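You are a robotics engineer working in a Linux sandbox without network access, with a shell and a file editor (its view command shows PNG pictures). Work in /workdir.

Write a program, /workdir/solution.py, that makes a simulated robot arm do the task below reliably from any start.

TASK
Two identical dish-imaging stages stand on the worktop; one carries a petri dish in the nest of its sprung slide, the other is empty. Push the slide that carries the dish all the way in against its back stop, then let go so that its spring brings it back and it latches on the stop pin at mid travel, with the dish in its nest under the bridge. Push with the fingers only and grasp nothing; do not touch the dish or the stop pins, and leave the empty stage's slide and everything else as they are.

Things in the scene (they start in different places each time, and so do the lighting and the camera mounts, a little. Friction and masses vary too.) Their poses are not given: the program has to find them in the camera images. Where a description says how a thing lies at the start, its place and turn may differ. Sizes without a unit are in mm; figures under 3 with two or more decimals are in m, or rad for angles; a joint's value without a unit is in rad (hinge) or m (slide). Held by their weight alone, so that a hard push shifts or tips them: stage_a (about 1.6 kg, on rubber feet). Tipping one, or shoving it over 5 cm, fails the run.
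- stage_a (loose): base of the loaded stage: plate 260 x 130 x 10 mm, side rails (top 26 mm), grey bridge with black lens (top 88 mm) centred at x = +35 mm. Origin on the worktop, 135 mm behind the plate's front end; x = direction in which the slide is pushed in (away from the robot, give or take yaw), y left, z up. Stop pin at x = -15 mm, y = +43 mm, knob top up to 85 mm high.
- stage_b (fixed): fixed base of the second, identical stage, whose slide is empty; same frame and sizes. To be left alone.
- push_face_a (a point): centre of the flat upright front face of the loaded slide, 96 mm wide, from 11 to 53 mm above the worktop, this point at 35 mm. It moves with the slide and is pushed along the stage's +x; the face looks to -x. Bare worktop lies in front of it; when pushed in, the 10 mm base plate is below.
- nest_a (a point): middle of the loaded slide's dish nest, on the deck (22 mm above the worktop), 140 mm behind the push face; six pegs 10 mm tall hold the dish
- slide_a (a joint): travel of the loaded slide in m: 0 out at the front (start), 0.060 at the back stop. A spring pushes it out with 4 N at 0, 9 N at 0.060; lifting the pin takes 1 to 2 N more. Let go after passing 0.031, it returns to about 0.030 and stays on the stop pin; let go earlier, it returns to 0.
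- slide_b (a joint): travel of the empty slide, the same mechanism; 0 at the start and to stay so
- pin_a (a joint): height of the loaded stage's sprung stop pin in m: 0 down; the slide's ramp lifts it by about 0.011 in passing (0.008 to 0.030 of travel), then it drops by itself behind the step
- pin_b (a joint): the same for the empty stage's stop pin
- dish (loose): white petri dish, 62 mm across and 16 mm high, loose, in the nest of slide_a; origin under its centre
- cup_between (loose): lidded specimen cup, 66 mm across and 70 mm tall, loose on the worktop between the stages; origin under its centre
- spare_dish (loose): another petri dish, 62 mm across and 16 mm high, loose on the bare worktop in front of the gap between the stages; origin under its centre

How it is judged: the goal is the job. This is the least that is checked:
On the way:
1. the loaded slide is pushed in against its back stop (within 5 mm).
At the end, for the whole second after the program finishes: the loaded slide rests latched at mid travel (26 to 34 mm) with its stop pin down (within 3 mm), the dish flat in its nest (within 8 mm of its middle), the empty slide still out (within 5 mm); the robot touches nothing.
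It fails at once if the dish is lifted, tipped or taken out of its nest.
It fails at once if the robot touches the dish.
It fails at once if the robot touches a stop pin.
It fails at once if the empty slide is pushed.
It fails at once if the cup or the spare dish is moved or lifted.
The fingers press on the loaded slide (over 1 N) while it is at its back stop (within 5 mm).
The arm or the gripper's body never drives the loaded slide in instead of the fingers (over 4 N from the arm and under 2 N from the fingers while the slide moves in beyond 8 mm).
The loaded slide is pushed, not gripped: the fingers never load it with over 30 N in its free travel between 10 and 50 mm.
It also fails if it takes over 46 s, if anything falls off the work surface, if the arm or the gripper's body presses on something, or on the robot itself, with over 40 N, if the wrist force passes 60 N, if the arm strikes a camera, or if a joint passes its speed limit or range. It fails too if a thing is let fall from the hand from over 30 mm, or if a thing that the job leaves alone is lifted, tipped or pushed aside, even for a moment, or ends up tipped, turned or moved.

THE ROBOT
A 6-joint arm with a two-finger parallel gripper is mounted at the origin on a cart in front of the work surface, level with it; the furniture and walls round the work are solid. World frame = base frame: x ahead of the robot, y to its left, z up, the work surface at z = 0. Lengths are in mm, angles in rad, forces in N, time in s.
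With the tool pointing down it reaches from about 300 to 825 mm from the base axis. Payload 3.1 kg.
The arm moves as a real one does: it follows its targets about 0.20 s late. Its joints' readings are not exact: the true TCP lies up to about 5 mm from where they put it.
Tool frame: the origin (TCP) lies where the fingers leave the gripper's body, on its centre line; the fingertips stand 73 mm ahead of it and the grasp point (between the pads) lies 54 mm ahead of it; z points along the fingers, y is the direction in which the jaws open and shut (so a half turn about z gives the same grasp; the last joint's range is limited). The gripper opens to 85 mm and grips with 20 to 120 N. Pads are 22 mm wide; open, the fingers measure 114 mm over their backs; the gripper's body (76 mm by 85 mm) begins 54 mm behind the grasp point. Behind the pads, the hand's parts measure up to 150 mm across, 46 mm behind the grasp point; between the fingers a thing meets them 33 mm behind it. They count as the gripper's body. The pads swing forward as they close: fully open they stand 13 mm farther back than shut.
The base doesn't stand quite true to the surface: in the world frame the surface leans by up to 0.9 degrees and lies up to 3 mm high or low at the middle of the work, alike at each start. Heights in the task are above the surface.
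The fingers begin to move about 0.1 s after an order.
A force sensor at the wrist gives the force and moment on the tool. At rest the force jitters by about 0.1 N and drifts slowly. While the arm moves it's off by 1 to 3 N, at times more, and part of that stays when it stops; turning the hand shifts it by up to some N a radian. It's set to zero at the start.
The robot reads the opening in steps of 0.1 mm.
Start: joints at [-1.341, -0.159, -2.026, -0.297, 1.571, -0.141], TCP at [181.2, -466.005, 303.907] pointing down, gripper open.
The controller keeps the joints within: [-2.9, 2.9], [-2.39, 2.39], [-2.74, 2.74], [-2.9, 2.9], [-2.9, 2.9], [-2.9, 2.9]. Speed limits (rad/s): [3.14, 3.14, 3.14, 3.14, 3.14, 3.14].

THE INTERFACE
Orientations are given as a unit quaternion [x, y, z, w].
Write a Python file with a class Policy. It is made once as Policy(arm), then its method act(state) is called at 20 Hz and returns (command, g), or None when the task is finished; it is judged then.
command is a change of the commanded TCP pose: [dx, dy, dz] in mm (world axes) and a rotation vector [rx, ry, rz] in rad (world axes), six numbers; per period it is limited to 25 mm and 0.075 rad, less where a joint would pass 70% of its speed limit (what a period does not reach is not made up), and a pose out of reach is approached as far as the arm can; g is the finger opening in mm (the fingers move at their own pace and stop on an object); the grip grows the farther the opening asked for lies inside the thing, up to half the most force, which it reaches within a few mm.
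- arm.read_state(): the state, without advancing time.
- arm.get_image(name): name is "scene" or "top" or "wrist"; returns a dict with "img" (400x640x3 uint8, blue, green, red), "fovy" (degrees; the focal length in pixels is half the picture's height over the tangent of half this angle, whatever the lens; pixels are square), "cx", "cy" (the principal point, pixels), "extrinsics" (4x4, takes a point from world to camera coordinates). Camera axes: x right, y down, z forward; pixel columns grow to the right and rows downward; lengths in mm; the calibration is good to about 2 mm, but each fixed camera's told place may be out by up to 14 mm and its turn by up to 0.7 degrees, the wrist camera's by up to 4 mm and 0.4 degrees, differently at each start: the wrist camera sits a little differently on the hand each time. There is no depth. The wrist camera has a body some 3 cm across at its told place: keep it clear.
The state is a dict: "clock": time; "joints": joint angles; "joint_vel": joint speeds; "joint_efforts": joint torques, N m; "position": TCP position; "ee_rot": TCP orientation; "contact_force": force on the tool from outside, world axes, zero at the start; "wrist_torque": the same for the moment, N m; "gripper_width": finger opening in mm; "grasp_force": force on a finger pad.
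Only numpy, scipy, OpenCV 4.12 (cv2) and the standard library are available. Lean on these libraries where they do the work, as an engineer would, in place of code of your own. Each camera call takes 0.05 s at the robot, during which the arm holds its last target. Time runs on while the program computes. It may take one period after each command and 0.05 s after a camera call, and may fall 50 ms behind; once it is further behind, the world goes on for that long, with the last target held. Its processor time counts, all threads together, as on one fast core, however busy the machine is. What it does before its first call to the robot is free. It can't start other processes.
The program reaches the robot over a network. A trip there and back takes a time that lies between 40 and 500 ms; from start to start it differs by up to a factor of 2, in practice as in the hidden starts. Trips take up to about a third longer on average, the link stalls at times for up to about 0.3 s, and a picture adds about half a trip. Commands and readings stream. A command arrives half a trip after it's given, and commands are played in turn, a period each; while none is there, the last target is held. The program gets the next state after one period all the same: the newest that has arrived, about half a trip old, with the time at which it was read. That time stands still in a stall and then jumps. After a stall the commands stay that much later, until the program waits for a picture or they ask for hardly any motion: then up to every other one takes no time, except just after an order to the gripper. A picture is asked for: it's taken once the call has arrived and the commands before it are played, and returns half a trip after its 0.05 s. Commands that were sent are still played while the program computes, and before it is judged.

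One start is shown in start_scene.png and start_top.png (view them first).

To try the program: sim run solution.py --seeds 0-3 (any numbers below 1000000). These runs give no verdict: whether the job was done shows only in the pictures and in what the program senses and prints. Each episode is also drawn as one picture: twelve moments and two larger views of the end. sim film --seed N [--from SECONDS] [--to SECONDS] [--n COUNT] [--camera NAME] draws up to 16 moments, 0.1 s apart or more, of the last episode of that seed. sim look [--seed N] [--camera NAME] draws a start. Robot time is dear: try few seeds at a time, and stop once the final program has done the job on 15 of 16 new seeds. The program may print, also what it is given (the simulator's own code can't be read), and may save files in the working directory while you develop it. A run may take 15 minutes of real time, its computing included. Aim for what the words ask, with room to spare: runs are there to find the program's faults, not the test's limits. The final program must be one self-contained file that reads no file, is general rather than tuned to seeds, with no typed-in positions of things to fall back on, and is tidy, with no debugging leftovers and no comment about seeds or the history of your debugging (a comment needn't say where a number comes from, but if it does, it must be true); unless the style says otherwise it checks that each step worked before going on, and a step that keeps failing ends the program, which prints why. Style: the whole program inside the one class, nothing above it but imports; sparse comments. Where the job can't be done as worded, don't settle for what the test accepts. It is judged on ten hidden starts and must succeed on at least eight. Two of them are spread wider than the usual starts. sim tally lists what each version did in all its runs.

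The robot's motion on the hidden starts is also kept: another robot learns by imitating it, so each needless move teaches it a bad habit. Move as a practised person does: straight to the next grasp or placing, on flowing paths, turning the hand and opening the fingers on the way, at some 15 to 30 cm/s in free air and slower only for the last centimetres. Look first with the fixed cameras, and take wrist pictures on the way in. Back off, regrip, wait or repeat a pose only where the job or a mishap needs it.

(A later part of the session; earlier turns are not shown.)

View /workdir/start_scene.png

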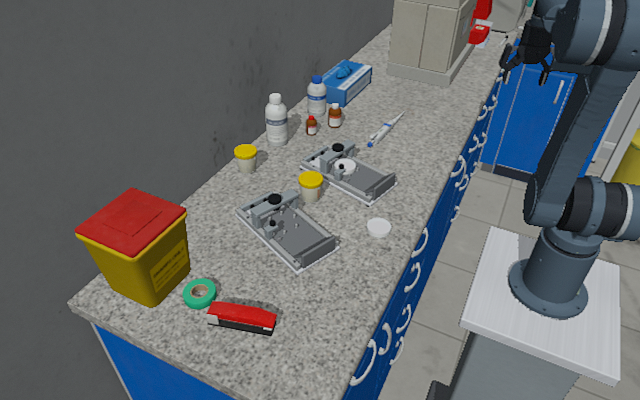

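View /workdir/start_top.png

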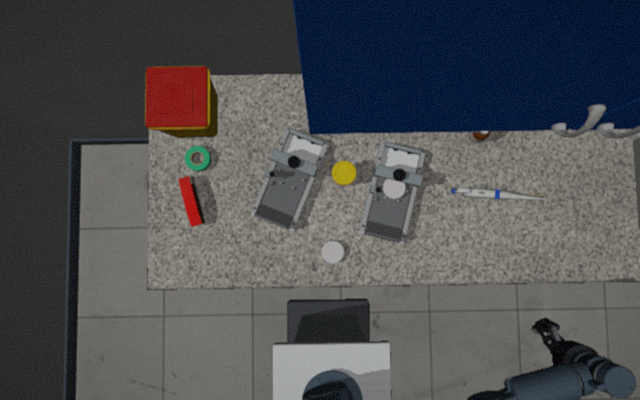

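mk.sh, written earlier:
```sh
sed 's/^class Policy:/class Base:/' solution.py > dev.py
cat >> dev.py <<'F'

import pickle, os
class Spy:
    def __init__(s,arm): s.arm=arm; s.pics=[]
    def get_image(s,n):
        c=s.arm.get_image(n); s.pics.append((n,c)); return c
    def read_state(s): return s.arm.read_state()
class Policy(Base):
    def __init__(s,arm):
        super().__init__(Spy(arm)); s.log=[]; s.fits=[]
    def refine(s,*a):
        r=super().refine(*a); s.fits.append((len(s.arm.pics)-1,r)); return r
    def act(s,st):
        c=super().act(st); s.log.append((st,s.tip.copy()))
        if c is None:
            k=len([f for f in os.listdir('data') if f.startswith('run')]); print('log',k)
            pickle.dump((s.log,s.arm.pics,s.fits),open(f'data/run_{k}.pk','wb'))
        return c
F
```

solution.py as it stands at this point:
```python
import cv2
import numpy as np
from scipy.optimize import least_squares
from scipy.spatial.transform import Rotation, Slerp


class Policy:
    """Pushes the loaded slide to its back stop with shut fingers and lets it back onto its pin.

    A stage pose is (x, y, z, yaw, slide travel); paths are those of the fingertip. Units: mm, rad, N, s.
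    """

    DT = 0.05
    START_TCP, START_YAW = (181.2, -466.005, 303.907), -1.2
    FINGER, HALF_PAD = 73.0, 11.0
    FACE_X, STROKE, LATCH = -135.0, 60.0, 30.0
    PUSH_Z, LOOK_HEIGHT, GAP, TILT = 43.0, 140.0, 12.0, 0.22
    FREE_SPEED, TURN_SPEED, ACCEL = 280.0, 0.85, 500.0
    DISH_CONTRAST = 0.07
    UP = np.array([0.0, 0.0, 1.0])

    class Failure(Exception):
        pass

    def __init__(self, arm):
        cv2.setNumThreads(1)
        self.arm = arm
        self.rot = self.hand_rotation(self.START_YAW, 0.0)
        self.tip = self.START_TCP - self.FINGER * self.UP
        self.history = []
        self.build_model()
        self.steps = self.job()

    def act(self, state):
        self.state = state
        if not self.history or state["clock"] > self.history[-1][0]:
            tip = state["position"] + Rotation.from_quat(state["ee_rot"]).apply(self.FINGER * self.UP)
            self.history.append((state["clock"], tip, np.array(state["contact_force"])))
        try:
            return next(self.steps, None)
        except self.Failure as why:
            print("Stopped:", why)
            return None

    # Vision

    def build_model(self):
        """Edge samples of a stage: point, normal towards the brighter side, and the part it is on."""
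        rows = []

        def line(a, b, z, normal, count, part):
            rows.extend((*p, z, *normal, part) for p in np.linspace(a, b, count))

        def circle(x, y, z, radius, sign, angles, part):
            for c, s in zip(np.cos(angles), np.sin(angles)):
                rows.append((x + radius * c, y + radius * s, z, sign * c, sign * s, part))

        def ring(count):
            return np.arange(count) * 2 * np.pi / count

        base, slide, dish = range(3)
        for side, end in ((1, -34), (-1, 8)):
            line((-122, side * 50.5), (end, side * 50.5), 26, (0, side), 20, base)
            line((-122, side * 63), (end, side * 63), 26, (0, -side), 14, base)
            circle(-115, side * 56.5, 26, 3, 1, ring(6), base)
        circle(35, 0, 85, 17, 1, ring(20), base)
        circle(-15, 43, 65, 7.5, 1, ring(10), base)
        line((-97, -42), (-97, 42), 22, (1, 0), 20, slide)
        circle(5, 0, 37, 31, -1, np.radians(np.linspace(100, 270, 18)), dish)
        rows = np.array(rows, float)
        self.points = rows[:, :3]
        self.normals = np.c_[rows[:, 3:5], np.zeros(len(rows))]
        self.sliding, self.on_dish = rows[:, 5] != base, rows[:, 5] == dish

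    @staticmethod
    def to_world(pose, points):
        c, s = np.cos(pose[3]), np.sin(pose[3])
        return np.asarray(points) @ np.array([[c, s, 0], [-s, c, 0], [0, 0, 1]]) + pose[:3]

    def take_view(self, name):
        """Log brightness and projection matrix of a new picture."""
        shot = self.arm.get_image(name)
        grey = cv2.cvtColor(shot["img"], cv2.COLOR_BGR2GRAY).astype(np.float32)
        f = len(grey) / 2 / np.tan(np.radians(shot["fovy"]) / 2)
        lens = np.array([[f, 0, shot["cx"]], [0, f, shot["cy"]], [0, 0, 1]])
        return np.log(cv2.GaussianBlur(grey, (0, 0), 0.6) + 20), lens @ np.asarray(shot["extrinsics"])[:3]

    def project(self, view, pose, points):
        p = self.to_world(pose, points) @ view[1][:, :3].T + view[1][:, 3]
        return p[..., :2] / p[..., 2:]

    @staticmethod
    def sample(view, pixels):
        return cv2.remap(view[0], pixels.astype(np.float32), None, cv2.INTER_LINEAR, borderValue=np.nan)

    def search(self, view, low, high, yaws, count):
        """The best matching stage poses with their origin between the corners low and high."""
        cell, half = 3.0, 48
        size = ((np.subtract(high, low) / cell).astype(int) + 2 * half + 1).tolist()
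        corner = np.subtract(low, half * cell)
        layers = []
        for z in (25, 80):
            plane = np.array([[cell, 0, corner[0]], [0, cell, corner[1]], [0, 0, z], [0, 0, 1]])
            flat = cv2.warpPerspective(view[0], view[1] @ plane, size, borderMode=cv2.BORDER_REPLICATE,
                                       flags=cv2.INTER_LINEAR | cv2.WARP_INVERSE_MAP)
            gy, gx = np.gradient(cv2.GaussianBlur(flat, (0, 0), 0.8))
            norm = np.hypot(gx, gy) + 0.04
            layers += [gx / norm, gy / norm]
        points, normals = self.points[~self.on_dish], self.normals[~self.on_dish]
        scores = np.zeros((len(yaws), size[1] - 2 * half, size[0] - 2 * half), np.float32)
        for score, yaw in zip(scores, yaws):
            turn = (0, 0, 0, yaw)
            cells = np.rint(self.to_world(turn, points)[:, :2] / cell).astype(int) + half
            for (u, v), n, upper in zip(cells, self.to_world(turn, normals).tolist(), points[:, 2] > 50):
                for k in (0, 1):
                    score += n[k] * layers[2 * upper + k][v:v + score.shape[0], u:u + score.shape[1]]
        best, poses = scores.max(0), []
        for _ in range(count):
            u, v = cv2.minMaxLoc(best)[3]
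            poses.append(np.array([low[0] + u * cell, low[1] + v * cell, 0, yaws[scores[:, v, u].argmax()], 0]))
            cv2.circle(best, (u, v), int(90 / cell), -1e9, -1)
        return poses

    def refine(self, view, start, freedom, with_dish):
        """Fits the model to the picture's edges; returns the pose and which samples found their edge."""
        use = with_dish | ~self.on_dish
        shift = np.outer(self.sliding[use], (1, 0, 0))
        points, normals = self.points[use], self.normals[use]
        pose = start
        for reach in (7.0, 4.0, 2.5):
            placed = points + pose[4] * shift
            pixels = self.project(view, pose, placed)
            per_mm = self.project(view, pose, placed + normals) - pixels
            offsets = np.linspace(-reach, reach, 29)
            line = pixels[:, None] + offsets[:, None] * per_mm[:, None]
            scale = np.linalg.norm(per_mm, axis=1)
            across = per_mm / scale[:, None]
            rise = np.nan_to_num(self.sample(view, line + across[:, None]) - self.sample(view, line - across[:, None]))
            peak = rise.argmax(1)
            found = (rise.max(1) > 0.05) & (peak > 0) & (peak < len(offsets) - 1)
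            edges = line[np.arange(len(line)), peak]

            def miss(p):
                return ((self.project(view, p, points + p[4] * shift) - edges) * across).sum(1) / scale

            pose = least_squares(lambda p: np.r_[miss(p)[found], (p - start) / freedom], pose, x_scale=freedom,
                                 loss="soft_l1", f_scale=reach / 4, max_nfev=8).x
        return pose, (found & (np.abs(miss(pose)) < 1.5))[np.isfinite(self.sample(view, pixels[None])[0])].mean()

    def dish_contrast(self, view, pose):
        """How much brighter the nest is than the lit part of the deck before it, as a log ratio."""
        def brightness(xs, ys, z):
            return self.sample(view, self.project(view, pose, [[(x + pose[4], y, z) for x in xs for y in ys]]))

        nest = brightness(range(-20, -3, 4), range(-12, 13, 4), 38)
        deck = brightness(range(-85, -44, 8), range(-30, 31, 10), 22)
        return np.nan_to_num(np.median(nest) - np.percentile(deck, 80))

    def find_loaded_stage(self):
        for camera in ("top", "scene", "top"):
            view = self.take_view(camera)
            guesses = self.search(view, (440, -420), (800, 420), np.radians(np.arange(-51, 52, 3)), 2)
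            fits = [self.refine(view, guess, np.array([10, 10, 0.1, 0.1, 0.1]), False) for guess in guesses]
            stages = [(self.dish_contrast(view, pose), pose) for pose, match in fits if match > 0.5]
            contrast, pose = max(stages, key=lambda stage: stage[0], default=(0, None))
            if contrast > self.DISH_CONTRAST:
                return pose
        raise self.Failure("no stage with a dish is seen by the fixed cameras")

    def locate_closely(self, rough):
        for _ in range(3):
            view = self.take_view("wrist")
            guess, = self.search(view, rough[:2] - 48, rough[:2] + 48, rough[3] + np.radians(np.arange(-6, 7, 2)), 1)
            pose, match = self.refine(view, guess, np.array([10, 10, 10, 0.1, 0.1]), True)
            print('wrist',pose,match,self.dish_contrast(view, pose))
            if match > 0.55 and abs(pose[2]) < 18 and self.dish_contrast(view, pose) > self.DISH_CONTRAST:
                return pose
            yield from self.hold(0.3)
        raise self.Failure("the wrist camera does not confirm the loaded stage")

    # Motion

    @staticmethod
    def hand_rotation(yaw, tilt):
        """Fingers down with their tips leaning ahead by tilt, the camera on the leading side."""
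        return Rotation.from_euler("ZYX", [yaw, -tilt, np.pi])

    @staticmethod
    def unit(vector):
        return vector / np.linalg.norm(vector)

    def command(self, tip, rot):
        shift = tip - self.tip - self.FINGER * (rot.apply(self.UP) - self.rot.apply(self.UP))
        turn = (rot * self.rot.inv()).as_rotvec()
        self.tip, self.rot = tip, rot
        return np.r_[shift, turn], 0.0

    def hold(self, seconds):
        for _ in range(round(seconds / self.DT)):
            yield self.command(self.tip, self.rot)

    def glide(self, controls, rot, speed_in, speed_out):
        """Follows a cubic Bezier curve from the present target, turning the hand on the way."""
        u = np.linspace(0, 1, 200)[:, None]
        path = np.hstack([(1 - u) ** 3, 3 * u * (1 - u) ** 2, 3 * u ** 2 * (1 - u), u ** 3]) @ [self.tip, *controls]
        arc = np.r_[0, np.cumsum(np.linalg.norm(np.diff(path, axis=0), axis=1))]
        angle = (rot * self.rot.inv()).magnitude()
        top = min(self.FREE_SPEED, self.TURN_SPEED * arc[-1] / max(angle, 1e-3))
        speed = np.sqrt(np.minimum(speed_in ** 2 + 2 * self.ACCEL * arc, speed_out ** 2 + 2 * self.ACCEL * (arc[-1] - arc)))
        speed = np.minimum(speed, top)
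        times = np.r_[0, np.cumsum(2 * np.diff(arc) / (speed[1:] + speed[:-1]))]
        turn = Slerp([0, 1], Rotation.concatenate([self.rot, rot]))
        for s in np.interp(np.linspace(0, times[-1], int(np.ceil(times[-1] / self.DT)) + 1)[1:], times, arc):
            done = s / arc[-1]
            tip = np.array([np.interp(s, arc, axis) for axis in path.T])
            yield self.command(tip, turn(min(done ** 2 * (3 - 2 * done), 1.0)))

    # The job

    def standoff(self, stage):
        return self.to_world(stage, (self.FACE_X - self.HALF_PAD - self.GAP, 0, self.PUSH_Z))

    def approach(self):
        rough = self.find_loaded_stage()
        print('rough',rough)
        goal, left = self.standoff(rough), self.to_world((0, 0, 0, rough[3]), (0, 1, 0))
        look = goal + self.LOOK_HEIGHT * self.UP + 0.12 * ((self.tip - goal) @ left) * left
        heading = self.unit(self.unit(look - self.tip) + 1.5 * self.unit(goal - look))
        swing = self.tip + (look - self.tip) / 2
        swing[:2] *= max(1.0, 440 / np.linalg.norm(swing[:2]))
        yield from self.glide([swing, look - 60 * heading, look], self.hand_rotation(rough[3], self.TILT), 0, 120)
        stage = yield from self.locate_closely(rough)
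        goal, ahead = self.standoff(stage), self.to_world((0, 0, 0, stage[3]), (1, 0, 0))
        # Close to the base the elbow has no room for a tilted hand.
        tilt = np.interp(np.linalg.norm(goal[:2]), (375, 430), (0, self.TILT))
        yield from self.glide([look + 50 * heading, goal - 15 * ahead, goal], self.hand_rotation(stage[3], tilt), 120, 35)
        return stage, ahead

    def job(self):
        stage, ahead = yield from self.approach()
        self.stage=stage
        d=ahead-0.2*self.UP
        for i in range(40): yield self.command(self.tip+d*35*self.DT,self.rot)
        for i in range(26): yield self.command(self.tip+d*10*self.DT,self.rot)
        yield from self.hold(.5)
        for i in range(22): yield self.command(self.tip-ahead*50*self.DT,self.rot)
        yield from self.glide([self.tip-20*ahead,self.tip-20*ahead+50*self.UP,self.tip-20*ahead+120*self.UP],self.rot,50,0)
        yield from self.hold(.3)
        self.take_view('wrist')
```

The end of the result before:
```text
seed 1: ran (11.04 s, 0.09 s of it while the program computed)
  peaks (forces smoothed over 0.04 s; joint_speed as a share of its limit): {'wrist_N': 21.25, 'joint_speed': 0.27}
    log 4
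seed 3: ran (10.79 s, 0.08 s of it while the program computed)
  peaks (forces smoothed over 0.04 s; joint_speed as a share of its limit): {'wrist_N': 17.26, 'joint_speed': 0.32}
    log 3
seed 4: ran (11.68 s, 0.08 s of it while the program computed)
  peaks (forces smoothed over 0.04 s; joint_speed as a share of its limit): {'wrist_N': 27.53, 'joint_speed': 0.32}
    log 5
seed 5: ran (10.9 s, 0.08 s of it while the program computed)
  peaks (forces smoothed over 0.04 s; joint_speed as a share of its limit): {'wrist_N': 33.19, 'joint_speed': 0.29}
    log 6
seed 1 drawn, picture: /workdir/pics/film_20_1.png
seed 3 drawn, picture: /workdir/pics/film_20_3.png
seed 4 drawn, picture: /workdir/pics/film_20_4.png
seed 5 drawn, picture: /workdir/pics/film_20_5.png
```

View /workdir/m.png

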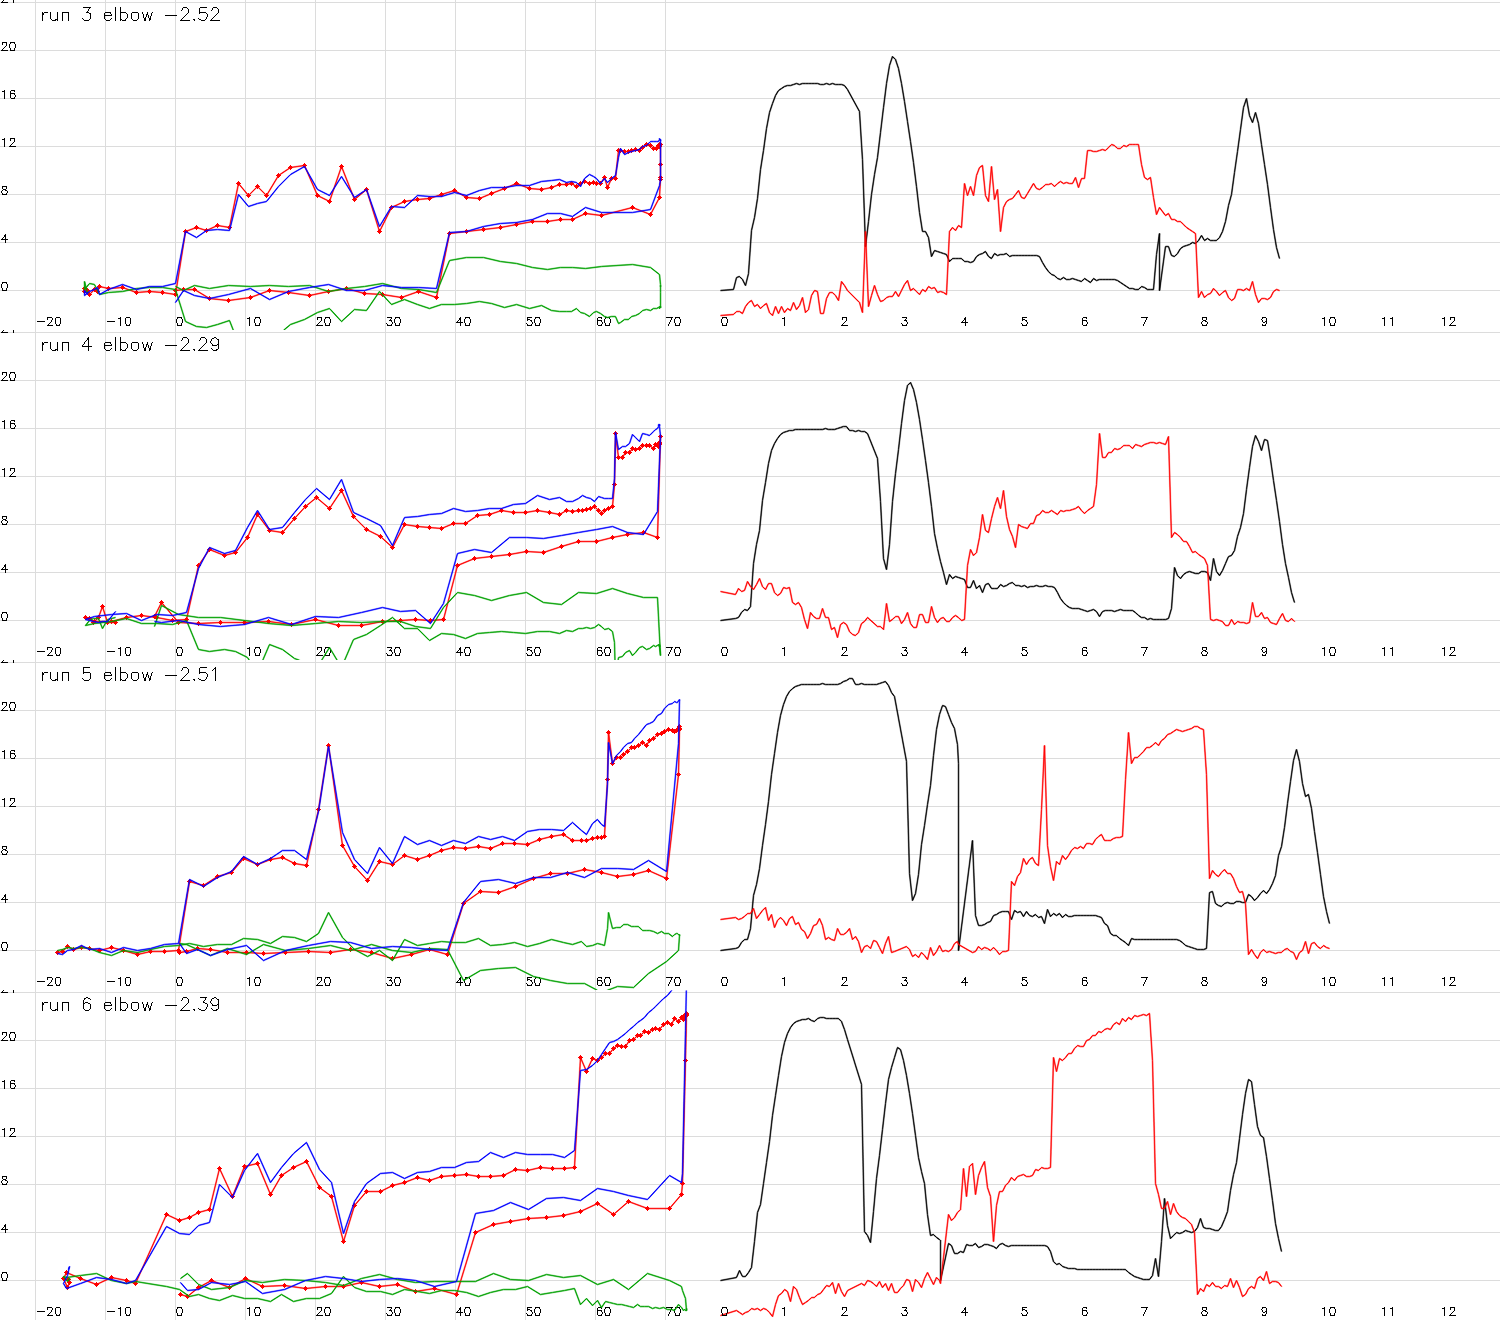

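```bash
cd /workdir; python3 - <<'E'
s=open('solution.py').read()
s=s.replace('''    PUSH_Z, LOOK_HEIGHT, GAP, TILT = 43.0, 140.0, 12.0, 0.22
    FREE_SPEED, TURN_SPEED, ACCEL = 280.0, 0.85, 500.0
    DISH_CONTRAST = 0.07
''','''    PUSH_Z, LOOK_HEIGHT, GAP, TILT, SINK = 40.0, 140.0, 12.0, 0.22, 0.2
    FREE_SPEED, LOOK_SPEED, TURN_SPEED, ACCEL = 280.0, 100.0, 0.85, 500.0
    PUSH_SPEED, CREEP_SPEED, RELEASE_SPEED = 35.0, 5.0, 70.0
    TOUCH_FORCE, STOP_STEP, MAX_FORCE = 2.5, 1.5, 35.0
    DISH_CONTRAST = 0.07
''')
s=s.replace('''    def search(self, view, low, high, yaws, count):''','''    def search(self, view, low, high, yaws, travel, count):''')
s=s.replace('''        points, normals = self.points[~self.on_dish], self.normals[~self.on_dish]
''','''        points, normals = (self.points + travel * self.slide_axis)[~self.on_dish], self.normals[~self.on_dish]
''')
s=s.replace("yaws[scores[:, v, u].argmax()], 0]))","yaws[scores[:, v, u].argmax()], travel]))")
s=s.replace('''        self.sliding, self.on_dish = rows[:, 5] != base, rows[:, 5] == dish
''','''        self.slide_axis = np.outer(rows[:, 5] != base, (1, 0, 0))
        self.on_dish = rows[:, 5] == dish
''')
s=s.replace('''        shift = np.outer(self.sliding[use], (1, 0, 0))
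        points, normals = self.points[use], self.normals[use]
''','''        points, normals, shift = self.points[use], self.normals[use], self.slide_axis[use]
''')
s=s.replace("returns the pose and which samples found their edge.","returns the pose and the share of visible samples that agree.")
s=s.replace('''        return pose, (found & (np.abs(miss(pose)) < 1.5))[np.isfinite(self.sample(view, pixels[None])[0])].mean()
''','''        visible = np.isfinite(self.sample(view, pixels[None])[0])
        return pose, np.sum(found & (np.abs(miss(pose)) < 1.5)) / max(visible.sum(), len(points) / 2)
''')
s=s.replace("np.arange(-51, 52, 3)), 2)","np.arange(-51, 52, 3)), 0, 2)")
i=s.index("    def locate_closely"); j=s.index("    # Motion")
s=s[:i]+'''    def locate_closely(self, rough, travels):
        """The loaded stage as the wrist camera sees it, its slide near one of the given travels."""
        yaws = rough[3] + np.radians(np.arange(-8, 9, 2))
        for _ in range(3):
            view = self.take_view("wrist")
            guesses = [self.search(view, rough[:2] - 48, rough[:2] + 48, yaws, travel, 1)[0] for travel in travels]
            freedom = np.array([10, 10, 10, 0.1, 10 if any(travels) else 0.1])
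            pose, match = max((self.refine(view, guess, freedom, True) for guess in guesses), key=lambda fit: fit[1])
            if match > 0.55 and abs(pose[2]) < 20 and self.dish_contrast(view, pose) > self.DISH_CONTRAST:
                return pose
            yield from self.hold(0.3)
        raise self.Failure("the wrist camera does not see the stage with the dish in its nest")

'''+s[j:]
s=s[:s.index("    # The job")]+'''    # The job

    def axis(self, stage, direction):
        return self.to_world((0, 0, 0, stage[3]), direction)

    def standoff(self, stage):
        return self.to_world(stage, (self.FACE_X + stage[4] - self.HALF_PAD - self.GAP, 0, self.PUSH_Z))

    def reach_over(self, rough):
        """Swings to a viewpoint on the way down to the push face; returns the velocity there."""
        goal, left = self.standoff(rough), self.axis(rough, (0, 1, 0))
        look = goal + self.LOOK_HEIGHT * self.UP + 0.12 * ((self.tip - goal) @ left) * left
        heading = self.unit(self.unit(look - self.tip) + 1.5 * self.unit(goal - look))
        swing = (self.tip + look) / 2
        swing[:2] *= max(1.0, 440 / np.linalg.norm(swing[:2]))
        rot = self.hand_rotation(rough[3], self.TILT)
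        yield from self.glide([swing, look - 60 * heading, look], rot, 0, self.LOOK_SPEED)
        return self.LOOK_SPEED * heading

    def descend(self, stage, velocity):
        goal = self.standoff(stage)
        # Close to the base the elbow has no room for a tilted hand.
        rot = self.hand_rotation(stage[3], np.interp(np.linalg.norm(goal[:2]), (375, 430), (0, self.TILT)))
        controls = [self.tip + 0.5 * velocity, goal - 15 * self.axis(stage, (1, 0, 0)), goal]
        yield from self.glide(controls, rot, np.linalg.norm(velocity), self.PUSH_SPEED)

    def push_readings(self, stage, since):
        """Slide travel that the fingertip stands for, and the force on the face, from the last free readings on."""
        ahead, goal = self.axis(stage, (1, 0, 0)), self.standoff(stage)
        _, tips, forces = map(np.array, zip(*self.history[since:]))
        travel, force = (tips - goal) @ ahead + stage[4] - self.GAP, -forces @ ahead
        first = np.flatnonzero((travel < stage[4] - 8) | (tips[:, 2] > goal[2] + 20))[-1]
        return travel[first:], force[first:] - np.median(force[max(first - 5, 0):first + 1])

    def push(self, stage, since):
        """Pushes until the back stop is felt; returns whether it was."""
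        ahead, goal = self.axis(stage, (1, 0, 0)), self.standoff(stage)
        # The spring alone can shove the stage: sinking along the face drags it down onto its feet.
        direction = ahead - self.SINK * self.UP
        deadline = self.state["clock"] + 9
        while self.state["clock"] < deadline:
            travel, force = self.push_readings(stage, since)
            target = (self.tip - goal) @ ahead + stage[4] - self.GAP
            pressed = force > self.TOUCH_FORCE
            touch = np.flatnonzero(pressed[1:-2] & pressed[2:-1] & pressed[3:])
            if touch.size:
                free, loaded = travel[touch[0]:touch[0] + 2]
                error = min((free + loaded) / 2, free + 1) - stage[4]
                travel, target = travel - error, target - error
            elif travel[-1] > stage[4] + 20:
                return False
            spring = force[(travel > self.STROKE - 14) & (travel < self.STROKE - 4)]
            if spring.size and travel[-1] > self.STROKE - 3:
                if force[-2:].min() > np.median(spring) + 0.5 + self.STOP_STEP:
                    return True
            if target > self.STROKE + 10 or force[-2:].min() > self.MAX_FORCE:
                return False
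            speed = np.clip(4 * (self.STROKE + 1 - target), self.CREEP_SPEED, self.PUSH_SPEED)
            yield self.command(self.tip + speed * self.DT * direction, self.rot)
        return False

    def release(self, stage):
        """Backs off so that the slide settles gently on its pin, then lifts clear."""
        back = -self.axis(stage, (1, 0, 0))
        clear = self.tip + (self.STROKE - self.LATCH + 10) * back
        yield from self.glide(np.linspace(self.tip, clear, 4)[1:], self.rot, 0, self.RELEASE_SPEED, self.RELEASE_SPEED)
        above = clear + 12 * back + 125 * self.UP
        yield from self.glide([clear + 18 * back, above - 70 * self.UP, above],
                              self.hand_rotation(stage[3], self.TILT), self.RELEASE_SPEED, 0)

    def job(self):
        stage = self.find_loaded_stage()
        velocity = yield from self.reach_over(stage)
        stage = yield from self.locate_closely(stage, [0])
        for _ in range(2):
            since = len(self.history) - 1
            yield from self.descend(stage, velocity)
            at_stop = yield from self.push(stage, since)
            yield from self.release(stage)
            before = stage
            stage = yield from self.locate_closely(stage, [self.LATCH, 0])
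            print('shift',self.axis(stage,(1,0,0))@(stage[:3]-before[:3]),'z',before[2],stage[2])
            if at_stop and abs(stage[4] - self.LATCH) < 4:
                print(f"Done: the slide was pushed to its back stop and rests latched at {stage[4]:.1f} mm.")
                return
            velocity = np.zeros(3)
        raise self.Failure(f"back stop {'felt' if at_stop else 'not felt'}, the slide rests at {stage[4]:.1f} mm")
'''
s=s.replace("def glide(self, controls, rot, speed_in, speed_out):","def glide(self, controls, rot, speed_in, speed_out, top=FREE_SPEED):").replace("top = min(self.FREE_SPEED, self.TURN","top = min(top, self.TURN")
open('solution.py','w').write(s)
E
sh mk.sh; sim run dev.py --seeds 3,4,6,7,8,9 | grep -v drawn; python3 plot.py 7 8 9 10 11 12
```

View /workdir/m.png

```text
seed 3: ran (9.7 s, 0.09 s of it while the program computed)
  peaks (forces smoothed over 0.04 s; joint_speed as a share of its limit): {'wrist_N': 16.67, 'joint_speed': 0.32}
  printed:
    shift 1.7146317077180893 z -6.753829803651433 -5.531927659908262
    Done: the slide was pushed to its back stop and rests latched at 30.0 mm.
    log 10
seed 4: ran (10.24 s, 0.09 s of it while the program computed)
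  peaks (forces smoothed over 0.04 s; joint_speed as a share of its limit): {'wrist_N': 23.94, 'joint_speed': 0.32}
  printed:
    shift 1.6049024158394958 z -9.76103139861623 -10.138440478872248
    Done: the slide was pushed to its back stop and rests latched at 30.1 mm.
    log 9
seed 6: ran (10.11 s, 0.09 s of it while the program computed)
  peaks (forces smoothed over 0.04 s; joint_speed as a share of its limit): {'wrist_N': 16.15, 'joint_speed': 0.26}
  printed:
    shift 2.0203149342037605 z -4.720589493608268 -5.091039572624078
    Done: the slide was pushed to its back stop and rests latched at 30.1 mm.
    log 8
seed 7: ran (8.99 s, 0.08 s of it while the program computed)
  peaks (forces smoothed over 0.04 s; joint_speed as a share of its limit): {'wrist_N': 25.19, 'joint_speed': 0.31}
  printed:
    shift 0.5775229744326895 z -7.499034995629738 -6.541255287898761
    Done: the slide was pushed to its back stop and rests latched at 29.9 mm.
    log 7
seed 8: ran (9.77 s, 0.07 s of it while the program computed)
  peaks (forces smoothed over 0.04 s; joint_speed as a share of its limit): {'wrist_N': 18.29, 'joint_speed': 0.36}
  printed:
    shift 0.2254580242801159 z -6.655292238311194 -5.964425563329633
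    Done: the slide was pushed to its back stop and rests latched at 29.9 mm.
    log 12
seed 9: ran (9.24 s, 0.08 s of it while the program computed)
  peaks (forces smoothed over 0.04 s; joint_speed as a share of its limit): {'wrist_N': 28.84, 'joint_speed': 0.34}
  printed:
    shift -1.2302751552602553 z -8.468968709541231 -4.6262872924314635
    Done: the slide was pushed to its back stop and rests latched at 30.4 mm.
    log 11
6 run
```

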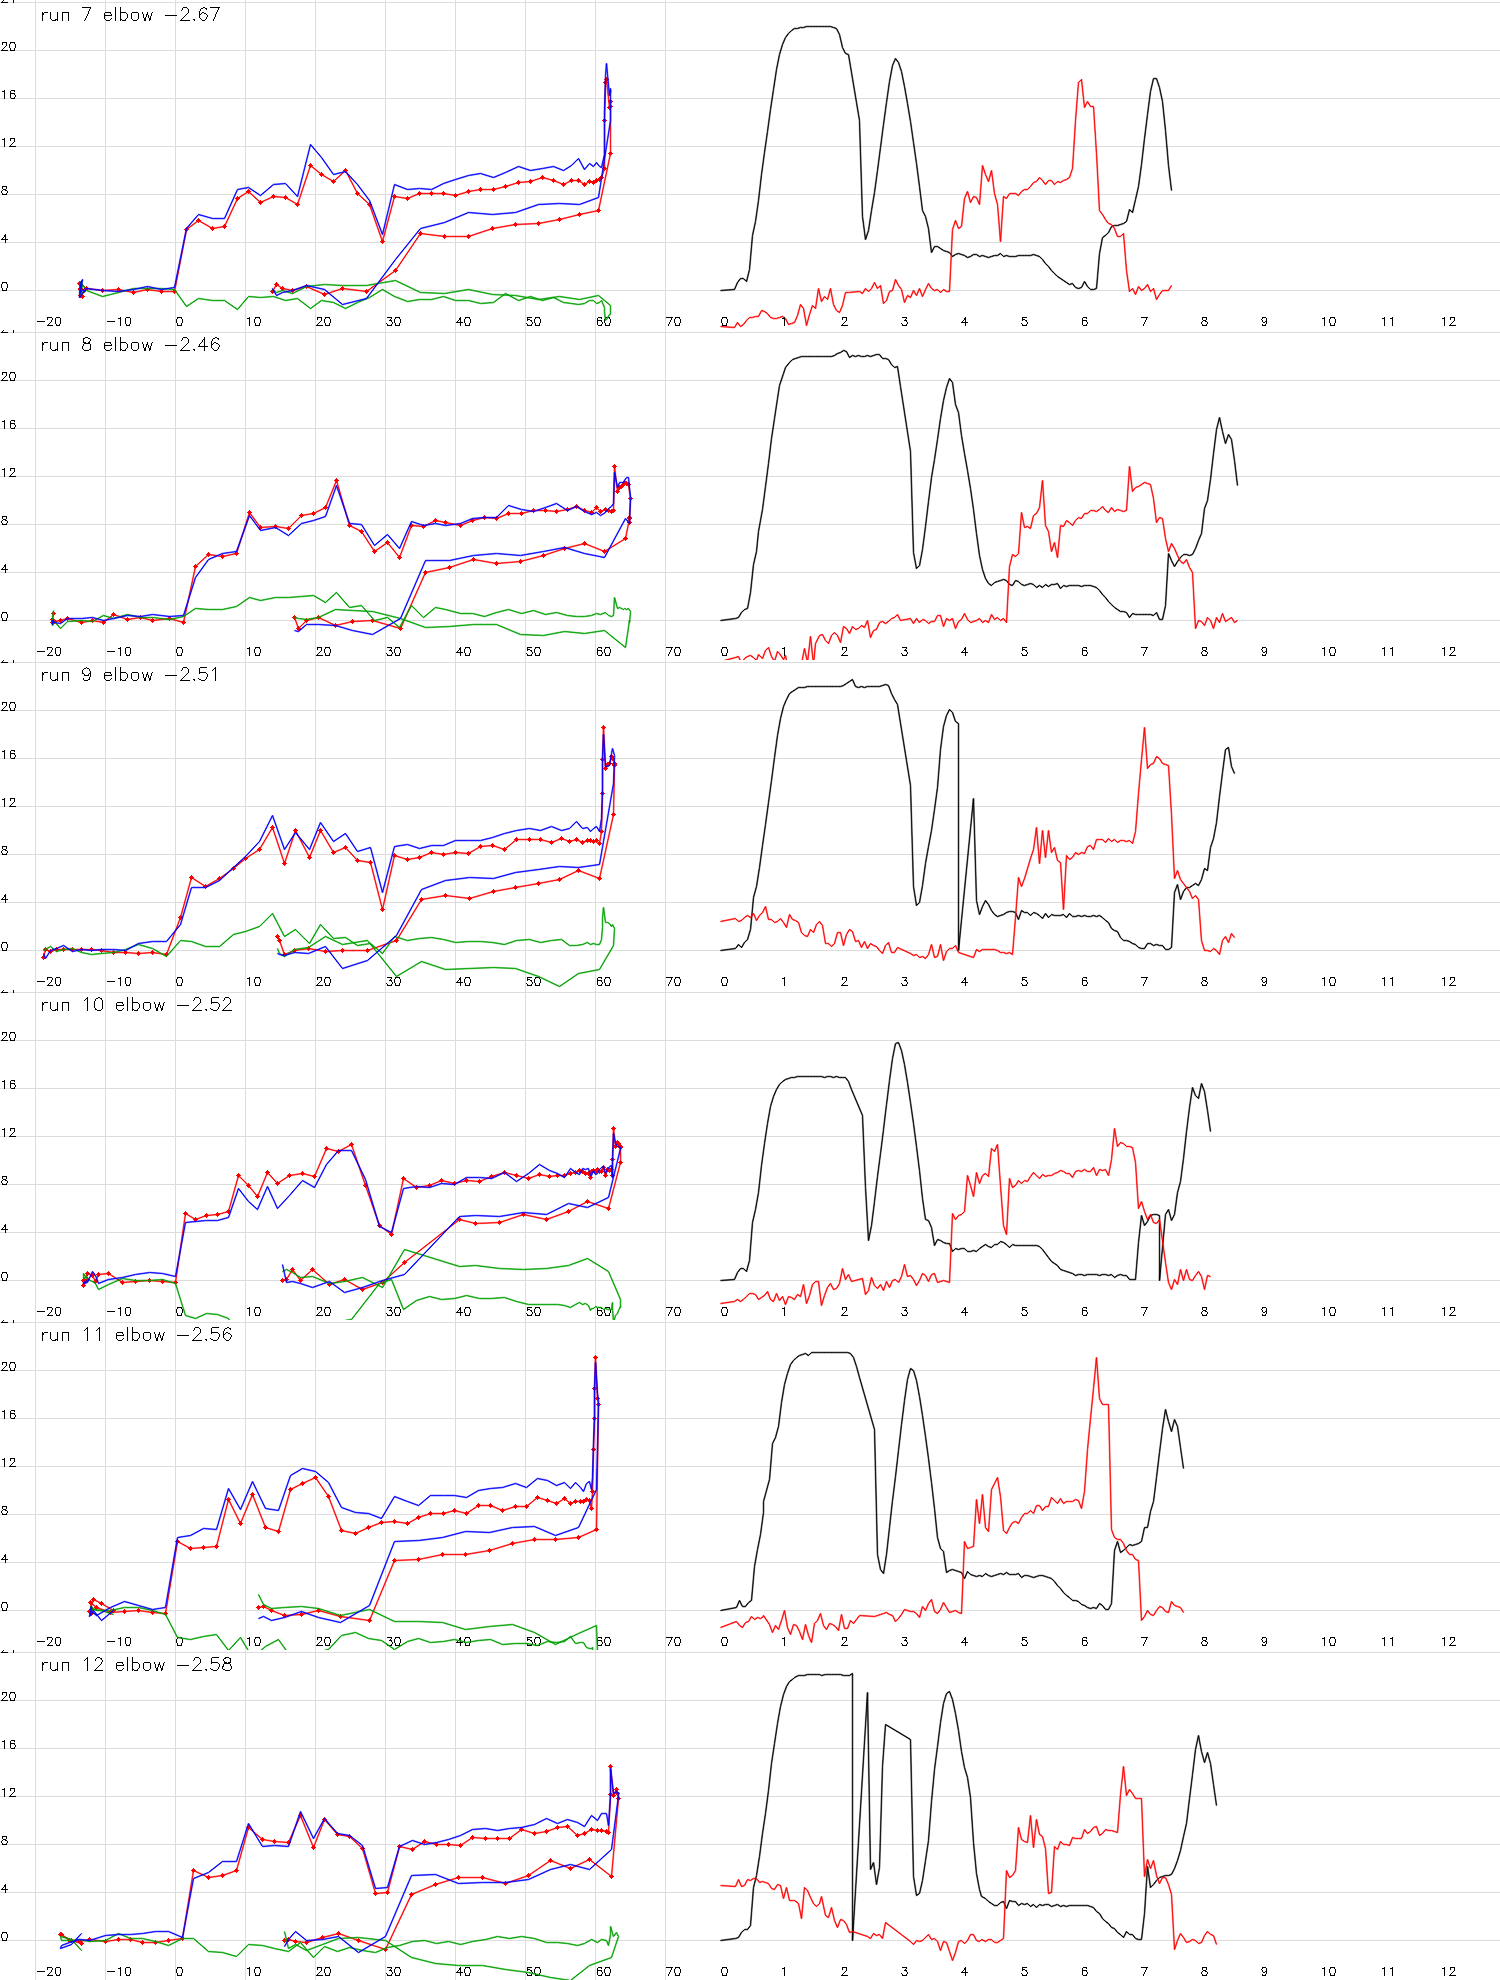

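```bash
cd /workdir; python3 - <<'E'
s=open('solution.py').read()
s=s.replace("2.5, 1.5, 35.0","2.5, 1.2, 35.0").replace("np.median(spring) + 0.5 + self.STOP_STEP","np.median(spring) + self.STOP_STEP")
s=s.replace('''    def descend(self, stage, velocity):
        goal = self.standoff(stage)
        # Close to the base the elbow has no room for a tilted hand.
        rot = self.hand_rotation(stage[3], np.interp(np.linalg.norm(goal[:2]), (375, 430), (0, self.TILT)))
''','''    def descend(self, stage, velocity, tilt):
        goal = self.standoff(stage)
        # Close to the base the elbow has no room for leading fingertips.
        room = np.interp(np.linalg.norm(goal[:2]), (335, 440), (-self.TILT, self.TILT))
        rot = self.hand_rotation(stage[3], min(tilt, room))
''')
s=s.replace('''"""Pushes until the back stop is felt; returns whether it was."""''','''"""Pushes until the back stop is felt; returns whether it was, and the travel pushed through."""''')
s=s.replace('''        deadline = self.state["clock"] + 9
''','''        deadline, depth = self.state["clock"] + 9, 0.0
''')
s=s.replace('''                travel, target = travel - error, target - error
            elif travel[-1] > stage[4] + 20:
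                return False
''','''                travel, target = travel - error, target - error
                depth = travel[-1]
            elif travel[-1] > stage[4] + 20:
                break
''')
s=s.replace('''            if spring.size and travel[-1] > self.STROKE - 3:
                if force[-2:].min() > np.median(spring) + self.STOP_STEP:
                    return True
            if target > self.STROKE + 10 or force[-2:].min() > self.MAX_FORCE:
                return False
''','''            if depth > self.STROKE - 2 and spring.size and force[-2:].min() > np.median(spring) + self.STOP_STEP:
                return True, depth
            if target > self.STROKE + 10 or force[-2:].min() > self.MAX_FORCE:
                break
''')
s=s.replace('''direction, self.rot)
        return False
''','''direction, self.rot)
        return False, depth
''')
i=s.index("        for _ in range(2):\n            since")
s=s[:i]+'''        # On a second try the fingers lean over the face's top edge, which holds a slippery stage down harder.
        for tilt in (self.TILT, -self.TILT):
            since = len(self.history) - 1
            yield from self.descend(stage, velocity, tilt)
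            felt, depth = yield from self.push(stage, since)
            yield from self.release(stage)
            before = stage
            stage = yield from self.locate_closely(before, [self.LATCH, 0])
            shove = (stage[:3] - before[:3]) @ self.axis(stage, (1, 0, 0))
            at_stop = felt or depth - shove > self.STROKE - 1
            outcome = (f"back stop {'reached' if at_stop else 'not reached'}, slide at rest at {stage[4]:.1f} mm, "
                       f"stage shifted by {abs(shove):.0f} mm")
            if at_stop and abs(stage[4] - self.LATCH) < 4:
                print("Done:", outcome)
                return
            velocity = np.zeros(3)
        raise self.Failure(outcome)
'''
open('solution.py','w').write(s)
E
cat > kin.py <<'E'
import numpy as np, itertools
from solution import Policy
def ik(tip,rot):
    Z=rot.apply([0,0,1.]); w=tip-233*Z; q1=np.arctan2(w[1],w[0])-np.arcsin(70.3/np.hypot(*w[:2])); er=np.array([np.cos(q1),np.sin(q1),0]); el=np.array([-er[1],er[0],0])
    l=np.cross(Z,el); l/=np.linalg.norm(l); j=w-207.6*l; d=np.hypot(j@er,j[2]-234.2)
    return q1,np.arccos(np.clip((d*d-338.1**2-356.4**2)/(2*338.1*356.4),-1,1))
for x in (490,510,540,620,700):
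  o=[]
  for y,yaw in itertools.product((-280,-50,50,130,260),(-35,0,35)):
    p=Policy(None); st=np.array([x,y,-6,np.radians(yaw),0.]); e=[];mx=np.zeros(2)
    def run(g):
        global mx
        try:
            while 1:
                c=next(g)[0]; e.append(ik(p.tip,p.rot)[1]); mx=np.maximum(mx,[np.linalg.norm(c[:3]),np.linalg.norm(c[3:])])
        except StopIteration as s: return s.value
    v=run(p.reach_over(st)); run(p.descend(st,v,p.TILT)); p.tip=p.tip+p.axis(st,(72,0,-14)); run(p.release(st)); o.append((max(e),*mx))
  o=np.array(o); print(x,o[:,0].round(2),o[:,1:].max(0))
E
python3 kin.py
sh mk.sh; cp dev.py dev2.py; cat >> dev2.py <<'E'
    tries=0
    def push(s,stage,since):
        s.tries+=1
        if s.tries>1:
            return (yield from super().push(stage,since))
        g=super().push(stage,since); n=0
        try:
            while 1:
                c=next(g); n+=1
                if n>30:
                    dz=-c[0][2]*1.0+.06; s.tip=s.tip+[0,0,dz]; c[0][2]+=dz
                yield c
        except StopIteration as e:
            print('first',e.value); return e.value
E
sim run dev2.py --seeds 3,6 | grep -v drawn; python3 plot.py 13 14
```

View /workdir/m.png

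```text
490 [2.65 2.6  2.25 2.74 2.77 2.63 2.7  2.78 2.68 2.64 2.74 2.69 2.59 2.66
 2.64] [14.17067095  0.06366615]
510 [2.65 2.57 2.21 2.71 2.73 2.61 2.67 2.73 2.64 2.62 2.71 2.65 2.57 2.64
 2.64] [14.18626459  0.06330393]
540 [2.6  2.5  2.14 2.66 2.66 2.57 2.62 2.67 2.62 2.59 2.66 2.63 2.55 2.58
 2.61] [14.14221518  0.06358612]
620 [2.37 2.3  2.05 2.47 2.56 2.36 2.49 2.56 2.43 2.49 2.51 2.45 2.49 2.48
 2.38] [14.04495129  0.06343567]
700 [2.17 2.08 2.03 2.37 2.31 2.18 2.4  2.34 2.24 2.41 2.37 2.29 2.43 2.4
 2.33] [14.01330273  0.06301138]
seed 3: ran (11.84 s, 0.09 s of it while the program computed)
  peaks (forces smoothed over 0.04 s; joint_speed as a share of its limit): {'wrist_N': 15.1, 'joint_speed': 0.32}
  printed:
    first (False, np.float64(64.73006339376307))
    Stopped: the wrist camera does not see the stage with the dish in its nest
    log 13
seed 6: ran (16.52 s, 0.09 s of it while the program computed)
  peaks (forces smoothed over 0.04 s; joint_speed as a share of its limit): {'wrist_N': 19.76, 'joint_speed': 0.31}
  printed:
    first (False, np.float64(67.6932193459906))
    Done: back stop reached, slide at rest at 29.8 mm, stage shifted by 1 mm
    log 14
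2 run
```

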